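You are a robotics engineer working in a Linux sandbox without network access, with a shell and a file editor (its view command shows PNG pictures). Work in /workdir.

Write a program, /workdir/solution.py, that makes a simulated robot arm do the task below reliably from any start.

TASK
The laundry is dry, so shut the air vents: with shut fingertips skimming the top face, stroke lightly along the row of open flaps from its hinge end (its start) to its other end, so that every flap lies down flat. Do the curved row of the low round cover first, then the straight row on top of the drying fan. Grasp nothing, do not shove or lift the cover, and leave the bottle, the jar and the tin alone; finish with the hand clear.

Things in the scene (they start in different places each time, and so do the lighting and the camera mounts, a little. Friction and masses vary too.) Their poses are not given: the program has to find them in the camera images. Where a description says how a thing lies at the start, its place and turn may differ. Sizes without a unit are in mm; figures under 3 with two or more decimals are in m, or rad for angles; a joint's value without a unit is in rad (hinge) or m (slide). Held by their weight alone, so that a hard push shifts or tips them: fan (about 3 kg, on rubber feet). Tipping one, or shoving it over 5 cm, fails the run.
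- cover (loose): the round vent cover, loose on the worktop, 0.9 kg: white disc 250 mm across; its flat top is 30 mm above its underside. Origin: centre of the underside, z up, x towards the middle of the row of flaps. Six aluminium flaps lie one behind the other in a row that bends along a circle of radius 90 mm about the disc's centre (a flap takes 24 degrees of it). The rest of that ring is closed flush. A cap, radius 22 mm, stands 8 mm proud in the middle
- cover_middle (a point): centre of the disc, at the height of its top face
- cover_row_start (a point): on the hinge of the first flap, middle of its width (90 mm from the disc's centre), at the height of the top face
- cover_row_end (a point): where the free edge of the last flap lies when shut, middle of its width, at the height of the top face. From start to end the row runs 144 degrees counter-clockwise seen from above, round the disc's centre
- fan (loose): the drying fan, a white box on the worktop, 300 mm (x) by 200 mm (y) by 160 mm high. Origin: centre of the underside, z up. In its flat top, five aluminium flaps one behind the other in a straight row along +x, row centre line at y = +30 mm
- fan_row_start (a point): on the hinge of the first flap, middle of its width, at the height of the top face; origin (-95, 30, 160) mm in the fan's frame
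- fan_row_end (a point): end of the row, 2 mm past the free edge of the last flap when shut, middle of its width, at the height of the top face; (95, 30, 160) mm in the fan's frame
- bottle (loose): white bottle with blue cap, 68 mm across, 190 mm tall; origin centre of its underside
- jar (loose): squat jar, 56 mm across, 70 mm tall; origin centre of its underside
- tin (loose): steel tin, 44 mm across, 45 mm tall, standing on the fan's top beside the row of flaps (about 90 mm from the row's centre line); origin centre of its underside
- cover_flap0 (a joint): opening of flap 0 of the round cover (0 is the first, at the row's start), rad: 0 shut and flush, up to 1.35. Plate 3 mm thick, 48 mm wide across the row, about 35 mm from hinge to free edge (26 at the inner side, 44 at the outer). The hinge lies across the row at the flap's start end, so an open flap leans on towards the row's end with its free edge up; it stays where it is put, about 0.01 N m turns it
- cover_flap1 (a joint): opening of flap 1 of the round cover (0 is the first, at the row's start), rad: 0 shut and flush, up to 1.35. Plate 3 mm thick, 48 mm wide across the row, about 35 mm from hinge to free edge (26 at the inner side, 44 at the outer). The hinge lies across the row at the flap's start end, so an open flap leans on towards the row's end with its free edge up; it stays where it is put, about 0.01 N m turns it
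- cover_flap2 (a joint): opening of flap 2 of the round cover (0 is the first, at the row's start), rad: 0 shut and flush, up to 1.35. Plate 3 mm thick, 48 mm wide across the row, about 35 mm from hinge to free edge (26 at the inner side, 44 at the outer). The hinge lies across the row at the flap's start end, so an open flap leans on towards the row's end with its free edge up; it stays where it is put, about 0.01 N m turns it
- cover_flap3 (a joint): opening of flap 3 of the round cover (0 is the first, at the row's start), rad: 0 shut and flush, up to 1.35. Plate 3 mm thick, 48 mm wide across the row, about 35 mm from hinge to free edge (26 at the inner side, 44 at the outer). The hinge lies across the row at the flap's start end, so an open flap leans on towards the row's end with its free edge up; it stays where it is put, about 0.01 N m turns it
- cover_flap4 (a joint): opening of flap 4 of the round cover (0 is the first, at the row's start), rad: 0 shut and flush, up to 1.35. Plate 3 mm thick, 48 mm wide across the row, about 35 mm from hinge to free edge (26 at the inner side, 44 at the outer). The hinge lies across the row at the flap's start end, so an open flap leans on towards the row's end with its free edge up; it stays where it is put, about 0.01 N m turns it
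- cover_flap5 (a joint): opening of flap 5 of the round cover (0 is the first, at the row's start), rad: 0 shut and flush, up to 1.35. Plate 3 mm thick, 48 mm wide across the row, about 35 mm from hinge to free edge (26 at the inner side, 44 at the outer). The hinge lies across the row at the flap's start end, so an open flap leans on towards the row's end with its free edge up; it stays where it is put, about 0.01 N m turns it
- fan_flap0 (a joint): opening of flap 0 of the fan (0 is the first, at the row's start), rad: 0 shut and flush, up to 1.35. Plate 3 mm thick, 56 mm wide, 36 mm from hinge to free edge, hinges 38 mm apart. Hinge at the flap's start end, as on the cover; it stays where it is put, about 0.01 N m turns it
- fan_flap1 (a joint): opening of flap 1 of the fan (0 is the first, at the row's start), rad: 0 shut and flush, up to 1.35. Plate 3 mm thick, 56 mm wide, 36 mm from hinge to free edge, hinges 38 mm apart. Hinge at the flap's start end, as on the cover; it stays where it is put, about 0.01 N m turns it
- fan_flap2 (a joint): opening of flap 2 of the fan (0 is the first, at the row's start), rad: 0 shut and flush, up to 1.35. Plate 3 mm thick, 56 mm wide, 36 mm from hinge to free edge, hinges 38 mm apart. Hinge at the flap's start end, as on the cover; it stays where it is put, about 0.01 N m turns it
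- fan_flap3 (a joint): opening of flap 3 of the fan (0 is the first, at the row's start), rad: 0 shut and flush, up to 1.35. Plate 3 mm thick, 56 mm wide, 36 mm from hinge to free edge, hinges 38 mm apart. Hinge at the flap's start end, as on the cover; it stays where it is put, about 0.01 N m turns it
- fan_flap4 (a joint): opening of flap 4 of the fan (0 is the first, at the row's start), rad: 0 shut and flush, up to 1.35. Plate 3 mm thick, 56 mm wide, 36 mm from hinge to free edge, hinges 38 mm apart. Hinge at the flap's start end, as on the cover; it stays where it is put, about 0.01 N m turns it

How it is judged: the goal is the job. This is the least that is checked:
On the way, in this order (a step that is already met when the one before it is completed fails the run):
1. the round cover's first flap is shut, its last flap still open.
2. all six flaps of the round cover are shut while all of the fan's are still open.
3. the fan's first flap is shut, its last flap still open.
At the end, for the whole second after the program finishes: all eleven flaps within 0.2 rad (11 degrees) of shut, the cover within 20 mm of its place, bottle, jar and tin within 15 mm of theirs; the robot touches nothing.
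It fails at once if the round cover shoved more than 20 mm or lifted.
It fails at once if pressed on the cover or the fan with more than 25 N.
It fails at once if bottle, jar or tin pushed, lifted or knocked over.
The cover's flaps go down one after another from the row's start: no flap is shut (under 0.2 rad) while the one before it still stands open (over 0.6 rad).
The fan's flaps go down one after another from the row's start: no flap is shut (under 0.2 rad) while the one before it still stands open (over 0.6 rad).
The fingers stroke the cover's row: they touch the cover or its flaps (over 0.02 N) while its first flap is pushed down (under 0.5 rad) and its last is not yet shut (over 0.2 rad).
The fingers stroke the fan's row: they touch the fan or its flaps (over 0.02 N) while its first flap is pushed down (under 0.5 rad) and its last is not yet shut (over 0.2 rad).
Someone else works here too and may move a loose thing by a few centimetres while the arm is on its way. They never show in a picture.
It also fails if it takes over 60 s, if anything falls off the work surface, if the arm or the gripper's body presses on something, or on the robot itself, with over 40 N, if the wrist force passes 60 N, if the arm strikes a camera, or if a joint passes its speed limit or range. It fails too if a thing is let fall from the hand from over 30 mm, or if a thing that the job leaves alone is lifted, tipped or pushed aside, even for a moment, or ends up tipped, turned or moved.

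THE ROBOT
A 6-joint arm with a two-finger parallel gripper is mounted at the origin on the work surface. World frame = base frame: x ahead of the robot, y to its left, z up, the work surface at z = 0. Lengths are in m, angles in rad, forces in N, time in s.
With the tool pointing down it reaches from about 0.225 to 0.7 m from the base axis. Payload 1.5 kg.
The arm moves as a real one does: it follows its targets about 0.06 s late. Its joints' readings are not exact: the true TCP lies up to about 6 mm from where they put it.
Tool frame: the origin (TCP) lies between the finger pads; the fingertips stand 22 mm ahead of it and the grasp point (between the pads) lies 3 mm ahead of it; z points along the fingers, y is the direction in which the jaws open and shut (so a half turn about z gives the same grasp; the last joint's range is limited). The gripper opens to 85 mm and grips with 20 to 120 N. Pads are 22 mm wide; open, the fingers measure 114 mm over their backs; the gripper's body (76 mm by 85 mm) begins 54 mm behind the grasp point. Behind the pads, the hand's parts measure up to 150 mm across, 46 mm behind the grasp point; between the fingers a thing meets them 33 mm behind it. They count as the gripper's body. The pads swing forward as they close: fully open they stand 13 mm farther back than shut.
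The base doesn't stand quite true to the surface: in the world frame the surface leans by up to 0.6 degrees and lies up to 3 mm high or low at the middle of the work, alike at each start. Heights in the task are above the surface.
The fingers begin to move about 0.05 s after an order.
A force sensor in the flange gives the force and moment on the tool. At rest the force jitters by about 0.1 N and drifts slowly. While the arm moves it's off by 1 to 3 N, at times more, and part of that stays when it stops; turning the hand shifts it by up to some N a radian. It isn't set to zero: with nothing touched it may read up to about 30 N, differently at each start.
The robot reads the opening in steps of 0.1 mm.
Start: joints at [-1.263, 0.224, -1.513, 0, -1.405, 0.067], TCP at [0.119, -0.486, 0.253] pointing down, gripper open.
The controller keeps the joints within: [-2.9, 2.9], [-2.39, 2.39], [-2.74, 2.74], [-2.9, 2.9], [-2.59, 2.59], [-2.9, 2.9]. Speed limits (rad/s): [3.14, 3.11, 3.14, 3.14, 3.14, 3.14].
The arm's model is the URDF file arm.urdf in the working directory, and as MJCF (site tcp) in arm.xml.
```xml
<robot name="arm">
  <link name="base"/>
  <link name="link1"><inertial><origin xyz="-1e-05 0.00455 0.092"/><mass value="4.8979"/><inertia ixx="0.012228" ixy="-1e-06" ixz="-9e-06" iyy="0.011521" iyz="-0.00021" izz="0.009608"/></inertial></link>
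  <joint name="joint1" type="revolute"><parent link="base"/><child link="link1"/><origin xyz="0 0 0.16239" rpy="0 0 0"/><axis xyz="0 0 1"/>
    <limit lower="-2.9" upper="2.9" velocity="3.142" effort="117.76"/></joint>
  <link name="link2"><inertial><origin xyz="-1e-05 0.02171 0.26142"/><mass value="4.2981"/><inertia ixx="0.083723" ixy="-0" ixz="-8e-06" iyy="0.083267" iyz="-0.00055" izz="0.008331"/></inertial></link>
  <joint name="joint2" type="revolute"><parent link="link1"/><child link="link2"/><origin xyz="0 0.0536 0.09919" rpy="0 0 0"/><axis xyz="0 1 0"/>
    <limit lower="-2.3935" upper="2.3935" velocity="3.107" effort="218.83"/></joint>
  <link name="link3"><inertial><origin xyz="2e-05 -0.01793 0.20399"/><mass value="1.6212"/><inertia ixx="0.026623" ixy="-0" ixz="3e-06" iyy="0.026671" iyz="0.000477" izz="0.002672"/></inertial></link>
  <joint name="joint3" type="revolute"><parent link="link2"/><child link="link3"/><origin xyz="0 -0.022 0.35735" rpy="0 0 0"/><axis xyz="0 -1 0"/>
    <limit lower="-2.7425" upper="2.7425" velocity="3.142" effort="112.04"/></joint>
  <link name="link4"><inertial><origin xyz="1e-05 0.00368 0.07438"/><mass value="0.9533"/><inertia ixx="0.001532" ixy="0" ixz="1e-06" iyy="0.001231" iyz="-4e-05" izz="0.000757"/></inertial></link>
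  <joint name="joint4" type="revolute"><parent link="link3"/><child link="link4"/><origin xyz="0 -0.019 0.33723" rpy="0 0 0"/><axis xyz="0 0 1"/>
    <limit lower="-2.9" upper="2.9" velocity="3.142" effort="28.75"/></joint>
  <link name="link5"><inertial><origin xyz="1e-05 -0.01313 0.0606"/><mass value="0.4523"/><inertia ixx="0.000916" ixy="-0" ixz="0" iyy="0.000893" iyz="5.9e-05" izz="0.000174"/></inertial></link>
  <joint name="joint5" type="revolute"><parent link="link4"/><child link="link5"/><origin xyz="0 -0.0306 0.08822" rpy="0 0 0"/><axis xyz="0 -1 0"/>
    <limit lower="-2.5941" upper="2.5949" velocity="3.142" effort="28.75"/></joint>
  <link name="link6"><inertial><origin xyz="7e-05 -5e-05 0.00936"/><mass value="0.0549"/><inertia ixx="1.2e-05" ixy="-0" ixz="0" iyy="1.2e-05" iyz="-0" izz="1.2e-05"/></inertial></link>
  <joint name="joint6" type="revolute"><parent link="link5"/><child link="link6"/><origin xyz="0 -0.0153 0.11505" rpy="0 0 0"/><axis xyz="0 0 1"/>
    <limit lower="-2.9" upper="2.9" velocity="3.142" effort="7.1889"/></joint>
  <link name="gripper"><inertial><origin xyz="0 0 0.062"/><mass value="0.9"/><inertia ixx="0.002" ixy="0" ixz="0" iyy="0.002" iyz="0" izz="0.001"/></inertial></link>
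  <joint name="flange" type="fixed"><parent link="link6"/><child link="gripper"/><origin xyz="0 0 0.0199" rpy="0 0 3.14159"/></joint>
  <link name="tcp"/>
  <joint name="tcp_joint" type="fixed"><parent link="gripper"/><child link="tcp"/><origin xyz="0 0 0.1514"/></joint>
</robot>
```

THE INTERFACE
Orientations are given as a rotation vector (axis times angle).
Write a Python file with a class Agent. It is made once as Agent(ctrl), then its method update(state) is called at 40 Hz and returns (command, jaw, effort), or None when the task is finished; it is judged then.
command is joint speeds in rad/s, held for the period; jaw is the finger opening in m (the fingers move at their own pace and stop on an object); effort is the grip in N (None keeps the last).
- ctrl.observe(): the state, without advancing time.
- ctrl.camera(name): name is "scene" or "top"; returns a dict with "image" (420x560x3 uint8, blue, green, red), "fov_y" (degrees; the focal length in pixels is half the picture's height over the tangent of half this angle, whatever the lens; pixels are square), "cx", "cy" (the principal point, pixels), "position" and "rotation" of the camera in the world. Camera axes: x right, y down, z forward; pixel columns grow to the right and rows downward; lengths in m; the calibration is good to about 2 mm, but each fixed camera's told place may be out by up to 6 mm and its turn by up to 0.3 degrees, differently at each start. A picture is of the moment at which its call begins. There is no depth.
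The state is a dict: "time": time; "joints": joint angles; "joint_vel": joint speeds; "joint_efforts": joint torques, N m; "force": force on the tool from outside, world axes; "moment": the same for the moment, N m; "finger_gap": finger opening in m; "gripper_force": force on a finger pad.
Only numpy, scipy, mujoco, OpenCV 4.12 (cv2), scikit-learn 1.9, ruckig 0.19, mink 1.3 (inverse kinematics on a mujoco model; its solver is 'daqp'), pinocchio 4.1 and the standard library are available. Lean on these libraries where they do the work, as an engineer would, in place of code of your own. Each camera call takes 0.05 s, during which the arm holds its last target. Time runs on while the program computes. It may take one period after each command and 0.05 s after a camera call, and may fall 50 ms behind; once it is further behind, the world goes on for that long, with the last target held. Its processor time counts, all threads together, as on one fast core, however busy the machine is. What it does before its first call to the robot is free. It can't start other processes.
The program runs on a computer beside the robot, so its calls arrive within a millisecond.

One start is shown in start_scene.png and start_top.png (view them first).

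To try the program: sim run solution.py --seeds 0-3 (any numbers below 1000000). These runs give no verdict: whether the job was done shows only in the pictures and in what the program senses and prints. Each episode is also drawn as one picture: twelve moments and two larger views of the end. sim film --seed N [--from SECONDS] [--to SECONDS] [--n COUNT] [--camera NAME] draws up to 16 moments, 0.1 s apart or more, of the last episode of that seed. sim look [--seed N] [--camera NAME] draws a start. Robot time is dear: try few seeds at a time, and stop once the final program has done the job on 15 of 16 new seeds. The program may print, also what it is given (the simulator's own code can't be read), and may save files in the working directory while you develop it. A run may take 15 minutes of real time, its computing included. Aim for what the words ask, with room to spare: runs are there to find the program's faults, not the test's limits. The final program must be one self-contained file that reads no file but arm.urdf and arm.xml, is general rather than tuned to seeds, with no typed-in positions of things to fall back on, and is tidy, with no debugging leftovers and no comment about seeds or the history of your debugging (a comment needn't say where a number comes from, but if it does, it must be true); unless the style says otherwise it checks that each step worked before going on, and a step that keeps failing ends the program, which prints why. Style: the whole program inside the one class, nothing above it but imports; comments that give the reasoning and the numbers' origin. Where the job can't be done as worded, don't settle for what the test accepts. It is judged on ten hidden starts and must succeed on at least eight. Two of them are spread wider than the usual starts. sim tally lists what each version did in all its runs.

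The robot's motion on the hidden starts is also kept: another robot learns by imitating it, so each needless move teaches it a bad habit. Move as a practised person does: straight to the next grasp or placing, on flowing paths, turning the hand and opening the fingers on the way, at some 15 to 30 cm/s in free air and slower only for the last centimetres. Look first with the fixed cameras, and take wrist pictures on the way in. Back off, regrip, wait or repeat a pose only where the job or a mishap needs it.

View /workdir/start_scene.png

View /workdir/start_top.png

```bash
cd /workdir; ls -la; cat arm.xml; sim --help; nproc
```

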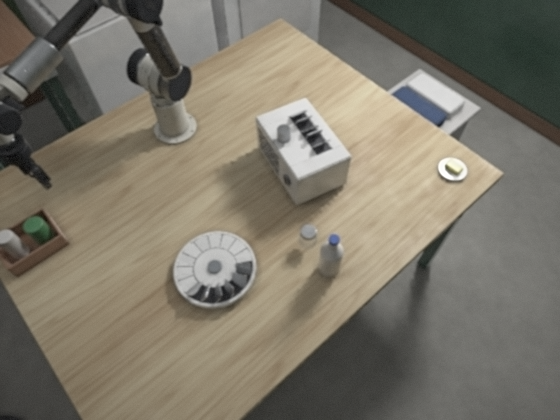

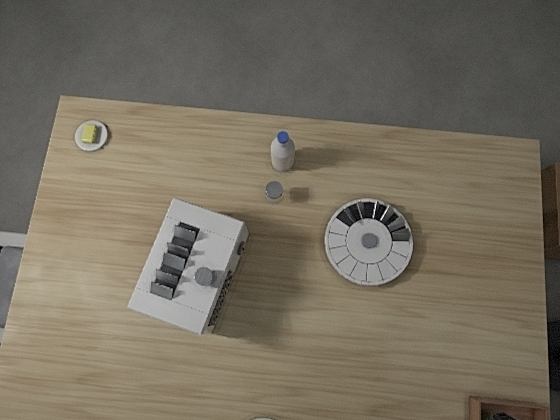

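```text
total 620
drwxr-xr-x  3 agent agent   4096 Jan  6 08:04 .
drwxr-xr-x 23 root  root    4096 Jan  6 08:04 ..
-rw-r--r--  1 agent agent   3036 Jan  1  1970 arm.urdf
-rw-r--r--  1 agent agent   2072 Jan  1  1970 arm.xml
drwxr-xr-x  2 agent agent   4096 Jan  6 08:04 pics
-rw-r--r--  1 agent agent 298108 Jan  1  1970 start_scene.png
-rw-r--r--  1 agent agent 311828 Jan  1  1970 start_top.png
<mujoco model="arm">
  <compiler angle="radian" eulerseq="XYZ"/>
  <worldbody>
    <body name="link1" pos="0 0 0.16239" euler="0 0 0">
      <joint name="joint1" axis="0 0 1" range="-2.9 2.9" armature="2.6"/>
      <inertial pos="-1e-05 0.00455 0.092" mass="4.8979" fullinertia="0.012228 0.011521 0.009608 -1e-06 -9e-06 -0.00021"/>
      <body name="link2" pos="0 0.0536 0.09919" euler="0 0 0">
        <joint name="joint2" axis="0 1 0" range="-2.3935 2.3935" armature="6.83"/>
        <inertial pos="-1e-05 0.02171 0.26142" mass="4.2981" fullinertia="0.083723 0.083267 0.008331 -0 -8e-06 -0.00055"/>
        <body name="link3" pos="0 -0.022 0.35735" euler="0 0 0">
          <joint name="joint3" axis="0 -1 0" range="-2.7425 2.7425" armature="2.36"/>
          <inertial pos="2e-05 -0.01793 0.20399" mass="1.6212" fullinertia="0.026623 0.026671 0.002672 -0 3e-06 0.000477"/>
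          <body name="link4" pos="0 -0.019 0.33723" euler="0 0 0">
            <joint name="joint4" axis="0 0 1" range="-2.9 2.9" armature="0.208"/>
            <inertial pos="1e-05 0.00368 0.07438" mass="0.9533" fullinertia="0.001532 0.001231 0.000757 0 1e-06 -4e-05"/>
            <body name="link5" pos="0 -0.0306 0.08822" euler="0 0 0">
              <joint name="joint5" axis="0 -1 0" range="-2.5941 2.5949" armature="0.203"/>
              <inertial pos="1e-05 -0.01313 0.0606" mass="0.4523" fullinertia="0.000916 0.000893 0.000174 -0 0 5.9e-05"/>
              <body name="link6" pos="0 -0.0153 0.11505" euler="0 0 0">
                <joint name="joint6" axis="0 0 1" range="-2.9 2.9" armature="0.0175"/>
                <inertial pos="7e-05 -5e-05 0.00936" mass="0.0549" fullinertia="1.2e-05 1.2e-05 1.2e-05 -0 0 -0"/>
                <body name="gripper" pos="0 0 0.0199" euler="0 0 3.14159">
                  <inertial pos="0 0 0.062" mass="0.9" diaginertia="0.002 0.002 0.001"/>
                  <site name="tcp" pos="0 0 0.1514"/>
                </body>
              </body>
            </body>
          </body>
        </body>
      </body>
    </body>
  </worldbody>
</mujoco>usage: sim [-h] {run,look,film,tally} ...

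positional arguments:
  {run,look,film,tally}

options:
  -h, --help            show this help message and exit
4
```

```bash
cd /workdir; sim run --help; sim look --help; sim film --help; sim tally; ls pics; python3 -c "import sys;print(sys.version)"; python3 -c "import matplotlib"; python3 -c "import PIL"
```

```text
usage: sim run [-h] [--seeds SEEDS] [--film] program

positional arguments:
  program

options:
  -h, --help     show this help message and exit
  --seeds SEEDS
  --film
usage: sim look [-h] [--seed SEED] [--camera CAMERA]

options:
  -h, --help       show this help message and exit
  --seed SEED
  --camera CAMERA
usage: sim film [-h] [--seed SEED] [--from START] [--to STOP] [--n N]
                [--camera CAMERA]

options:
  -h, --help       show this help message and exit
  --seed SEED
  --from START
  --to STOP
  --n N
  --camera CAMERA
no runs yet
3.13.15 (main, Aug  5 2026, 12:25:43) [GCC 15.3.0]
Traceback (most recent call last):
  File "<string>", line 1, in <module>
    import matplotlib
ModuleNotFoundError: No module named 'matplotlib'
```

```bash
cd /workdir; mkdir -p dev/data; cat > dev/grab.py <<'E'
import pickle, os, numpy as np
class Agent:
    def __init__(s, ctrl):
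        d={'state':ctrl.observe()}
        for n in ('top','scene'):
            d[n]=ctrl.camera(n)
        d['top2']=ctrl.camera('top'); d['scene2']=ctrl.camera('scene')
        k=len(os.listdir('/workdir/dev/data'))
        pickle.dump(d,open('/workdir/dev/data/%03d.pkl'%k,'wb'))
        print(k,{n:{a:b for a,b in d[n].items() if a!='image'} for n in ('top','scene')}, d['state'])
    def update(s,st): return None
E
sim run dev/grab.py --seeds 0-1; ls dev/data pics; sim look --seed 2; ls pics
```

```text
seed 0: ran (1.5 s)
  peaks (forces smoothed over 0.04 s; joint_speed as a share of its limit): {'wrist_N': 0.02, 'joint_speed': 0.0}
  printed:
    0 {'top': {'fov_y': 51.94101751736001, 'cx': 281.2978647677701, 'cy': 214.89849205418224, 'position': array([0.34807715, 0.0023812 , 1.23221314]), 'rotation': array([-2.08354969,  2.13561505, -0.23902556])}, 'scene': {'fov_y': 51.033874439859716, 'cx': 283.18981610916677, 'cy': 208.54297061330342, 'position': array([ 1.12941775, -0.42458238,  1.27284048]), 'rotation': array([-2.37275545, -1.14946581,  0.3203881 ])}} {'time': 0.0, 'joints': array([-1.26340111e+00,  2.24366112e-01, -1.51386913e+00,  1.13271067e-04,
           -1.40459779e+00,  6.65964214e-02]), 'joint_vel': array([ 0.00119513, -0.00025076, -0.00159298, -0.00038868, -0.00058918,
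            0.00049845]), 'joint_efforts': array([ 6.19201913e-03, -1.84432418e+01,  1.26576586e+01, -5.94325420e-01,
           -1.52022096e-02,  6.67810317e-03]), 'force': array([  3.95990213,   7.42292541, -12.42140657]), 'moment': array([ 0.25775541, -0.01437948,  0.0750521 ]), 'gripper_force': 0.0, 'finger_gap': 0.08540999999999999}
seed 1: ran (1.5 s)
  peaks (forces smoothed over 0.04 s; joint_speed as a share of its limit): {'wrist_N': 0.02, 'joint_speed': 0.0}
  printed:
    1 {'top': {'fov_y': 51.94101751736001, 'cx': 281.2978647677701, 'cy': 214.89849205418224, 'position': array([0.33047758, 0.01310993, 1.25311499]), 'rotation': array([-2.06037377,  2.14445231, -0.24059865])}, 'scene': {'fov_y': 51.033874439859716, 'cx': 283.18981610916677, 'cy': 208.54297061330342, 'position': array([ 1.13238189, -0.44628115,  1.2346392 ]), 'rotation': array([-2.36172176, -1.10874807,  0.31811206])}} {'time': 0.0, 'joints': array([-1.26339938e+00,  2.24367700e-01, -1.51387154e+00,  1.11546367e-04,
           -1.40459730e+00,  6.66010045e-02]), 'joint_vel': array([ 0.0001361 ,  0.00049578, -0.0013671 ,  0.00018496,  0.00235776,
            0.00183469]), 'joint_efforts': array([ 9.82745576e-03, -1.84652253e+01,  1.26659560e+01, -5.91835767e-01,
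            3.32316634e-03,  1.55839286e-02]), 'force': array([ 1.05345502, -7.21053746, -3.20664436]), 'moment': array([0.03066495, 0.00156852, 0.02811788]), 'gripper_force': 0.0, 'finger_gap': 0.08540999999999999}
2 run
dev/data:
000.pkl
001.pkl

pics:
picture: /workdir/pics/look_1.png
look_1.png
```

```bash
cd /workdir; sim run dev/grab.py --seeds 2-15 | grep -c ran; sim tally; cat > dev/mont.py <<'E'
import pickle,cv2,numpy as np,glob
fs=sorted(glob.glob('dev/data/*.pkl'))
for n in ('top','scene'):
    ims=[pickle.load(open(f,'rb'))[n]['image'] for f in fs[:16]]
    cv2.imwrite(f'dev/m_{n}.png',np.vstack([np.hstack(ims[i:i+4]) for i in range(0,16,4)]))
E
python3 dev/mont.py
```

View /workdir/dev/m_top.png

View /workdir/dev/m_scene.png

```text
14
version 1, dev/grab.py: 16 runs, on seeds 0-15; peak wrist force 0 N, highest fall 0 mm, largest shift of a thing to be left alone 0 mm
The program as it stands hasn't run.
```

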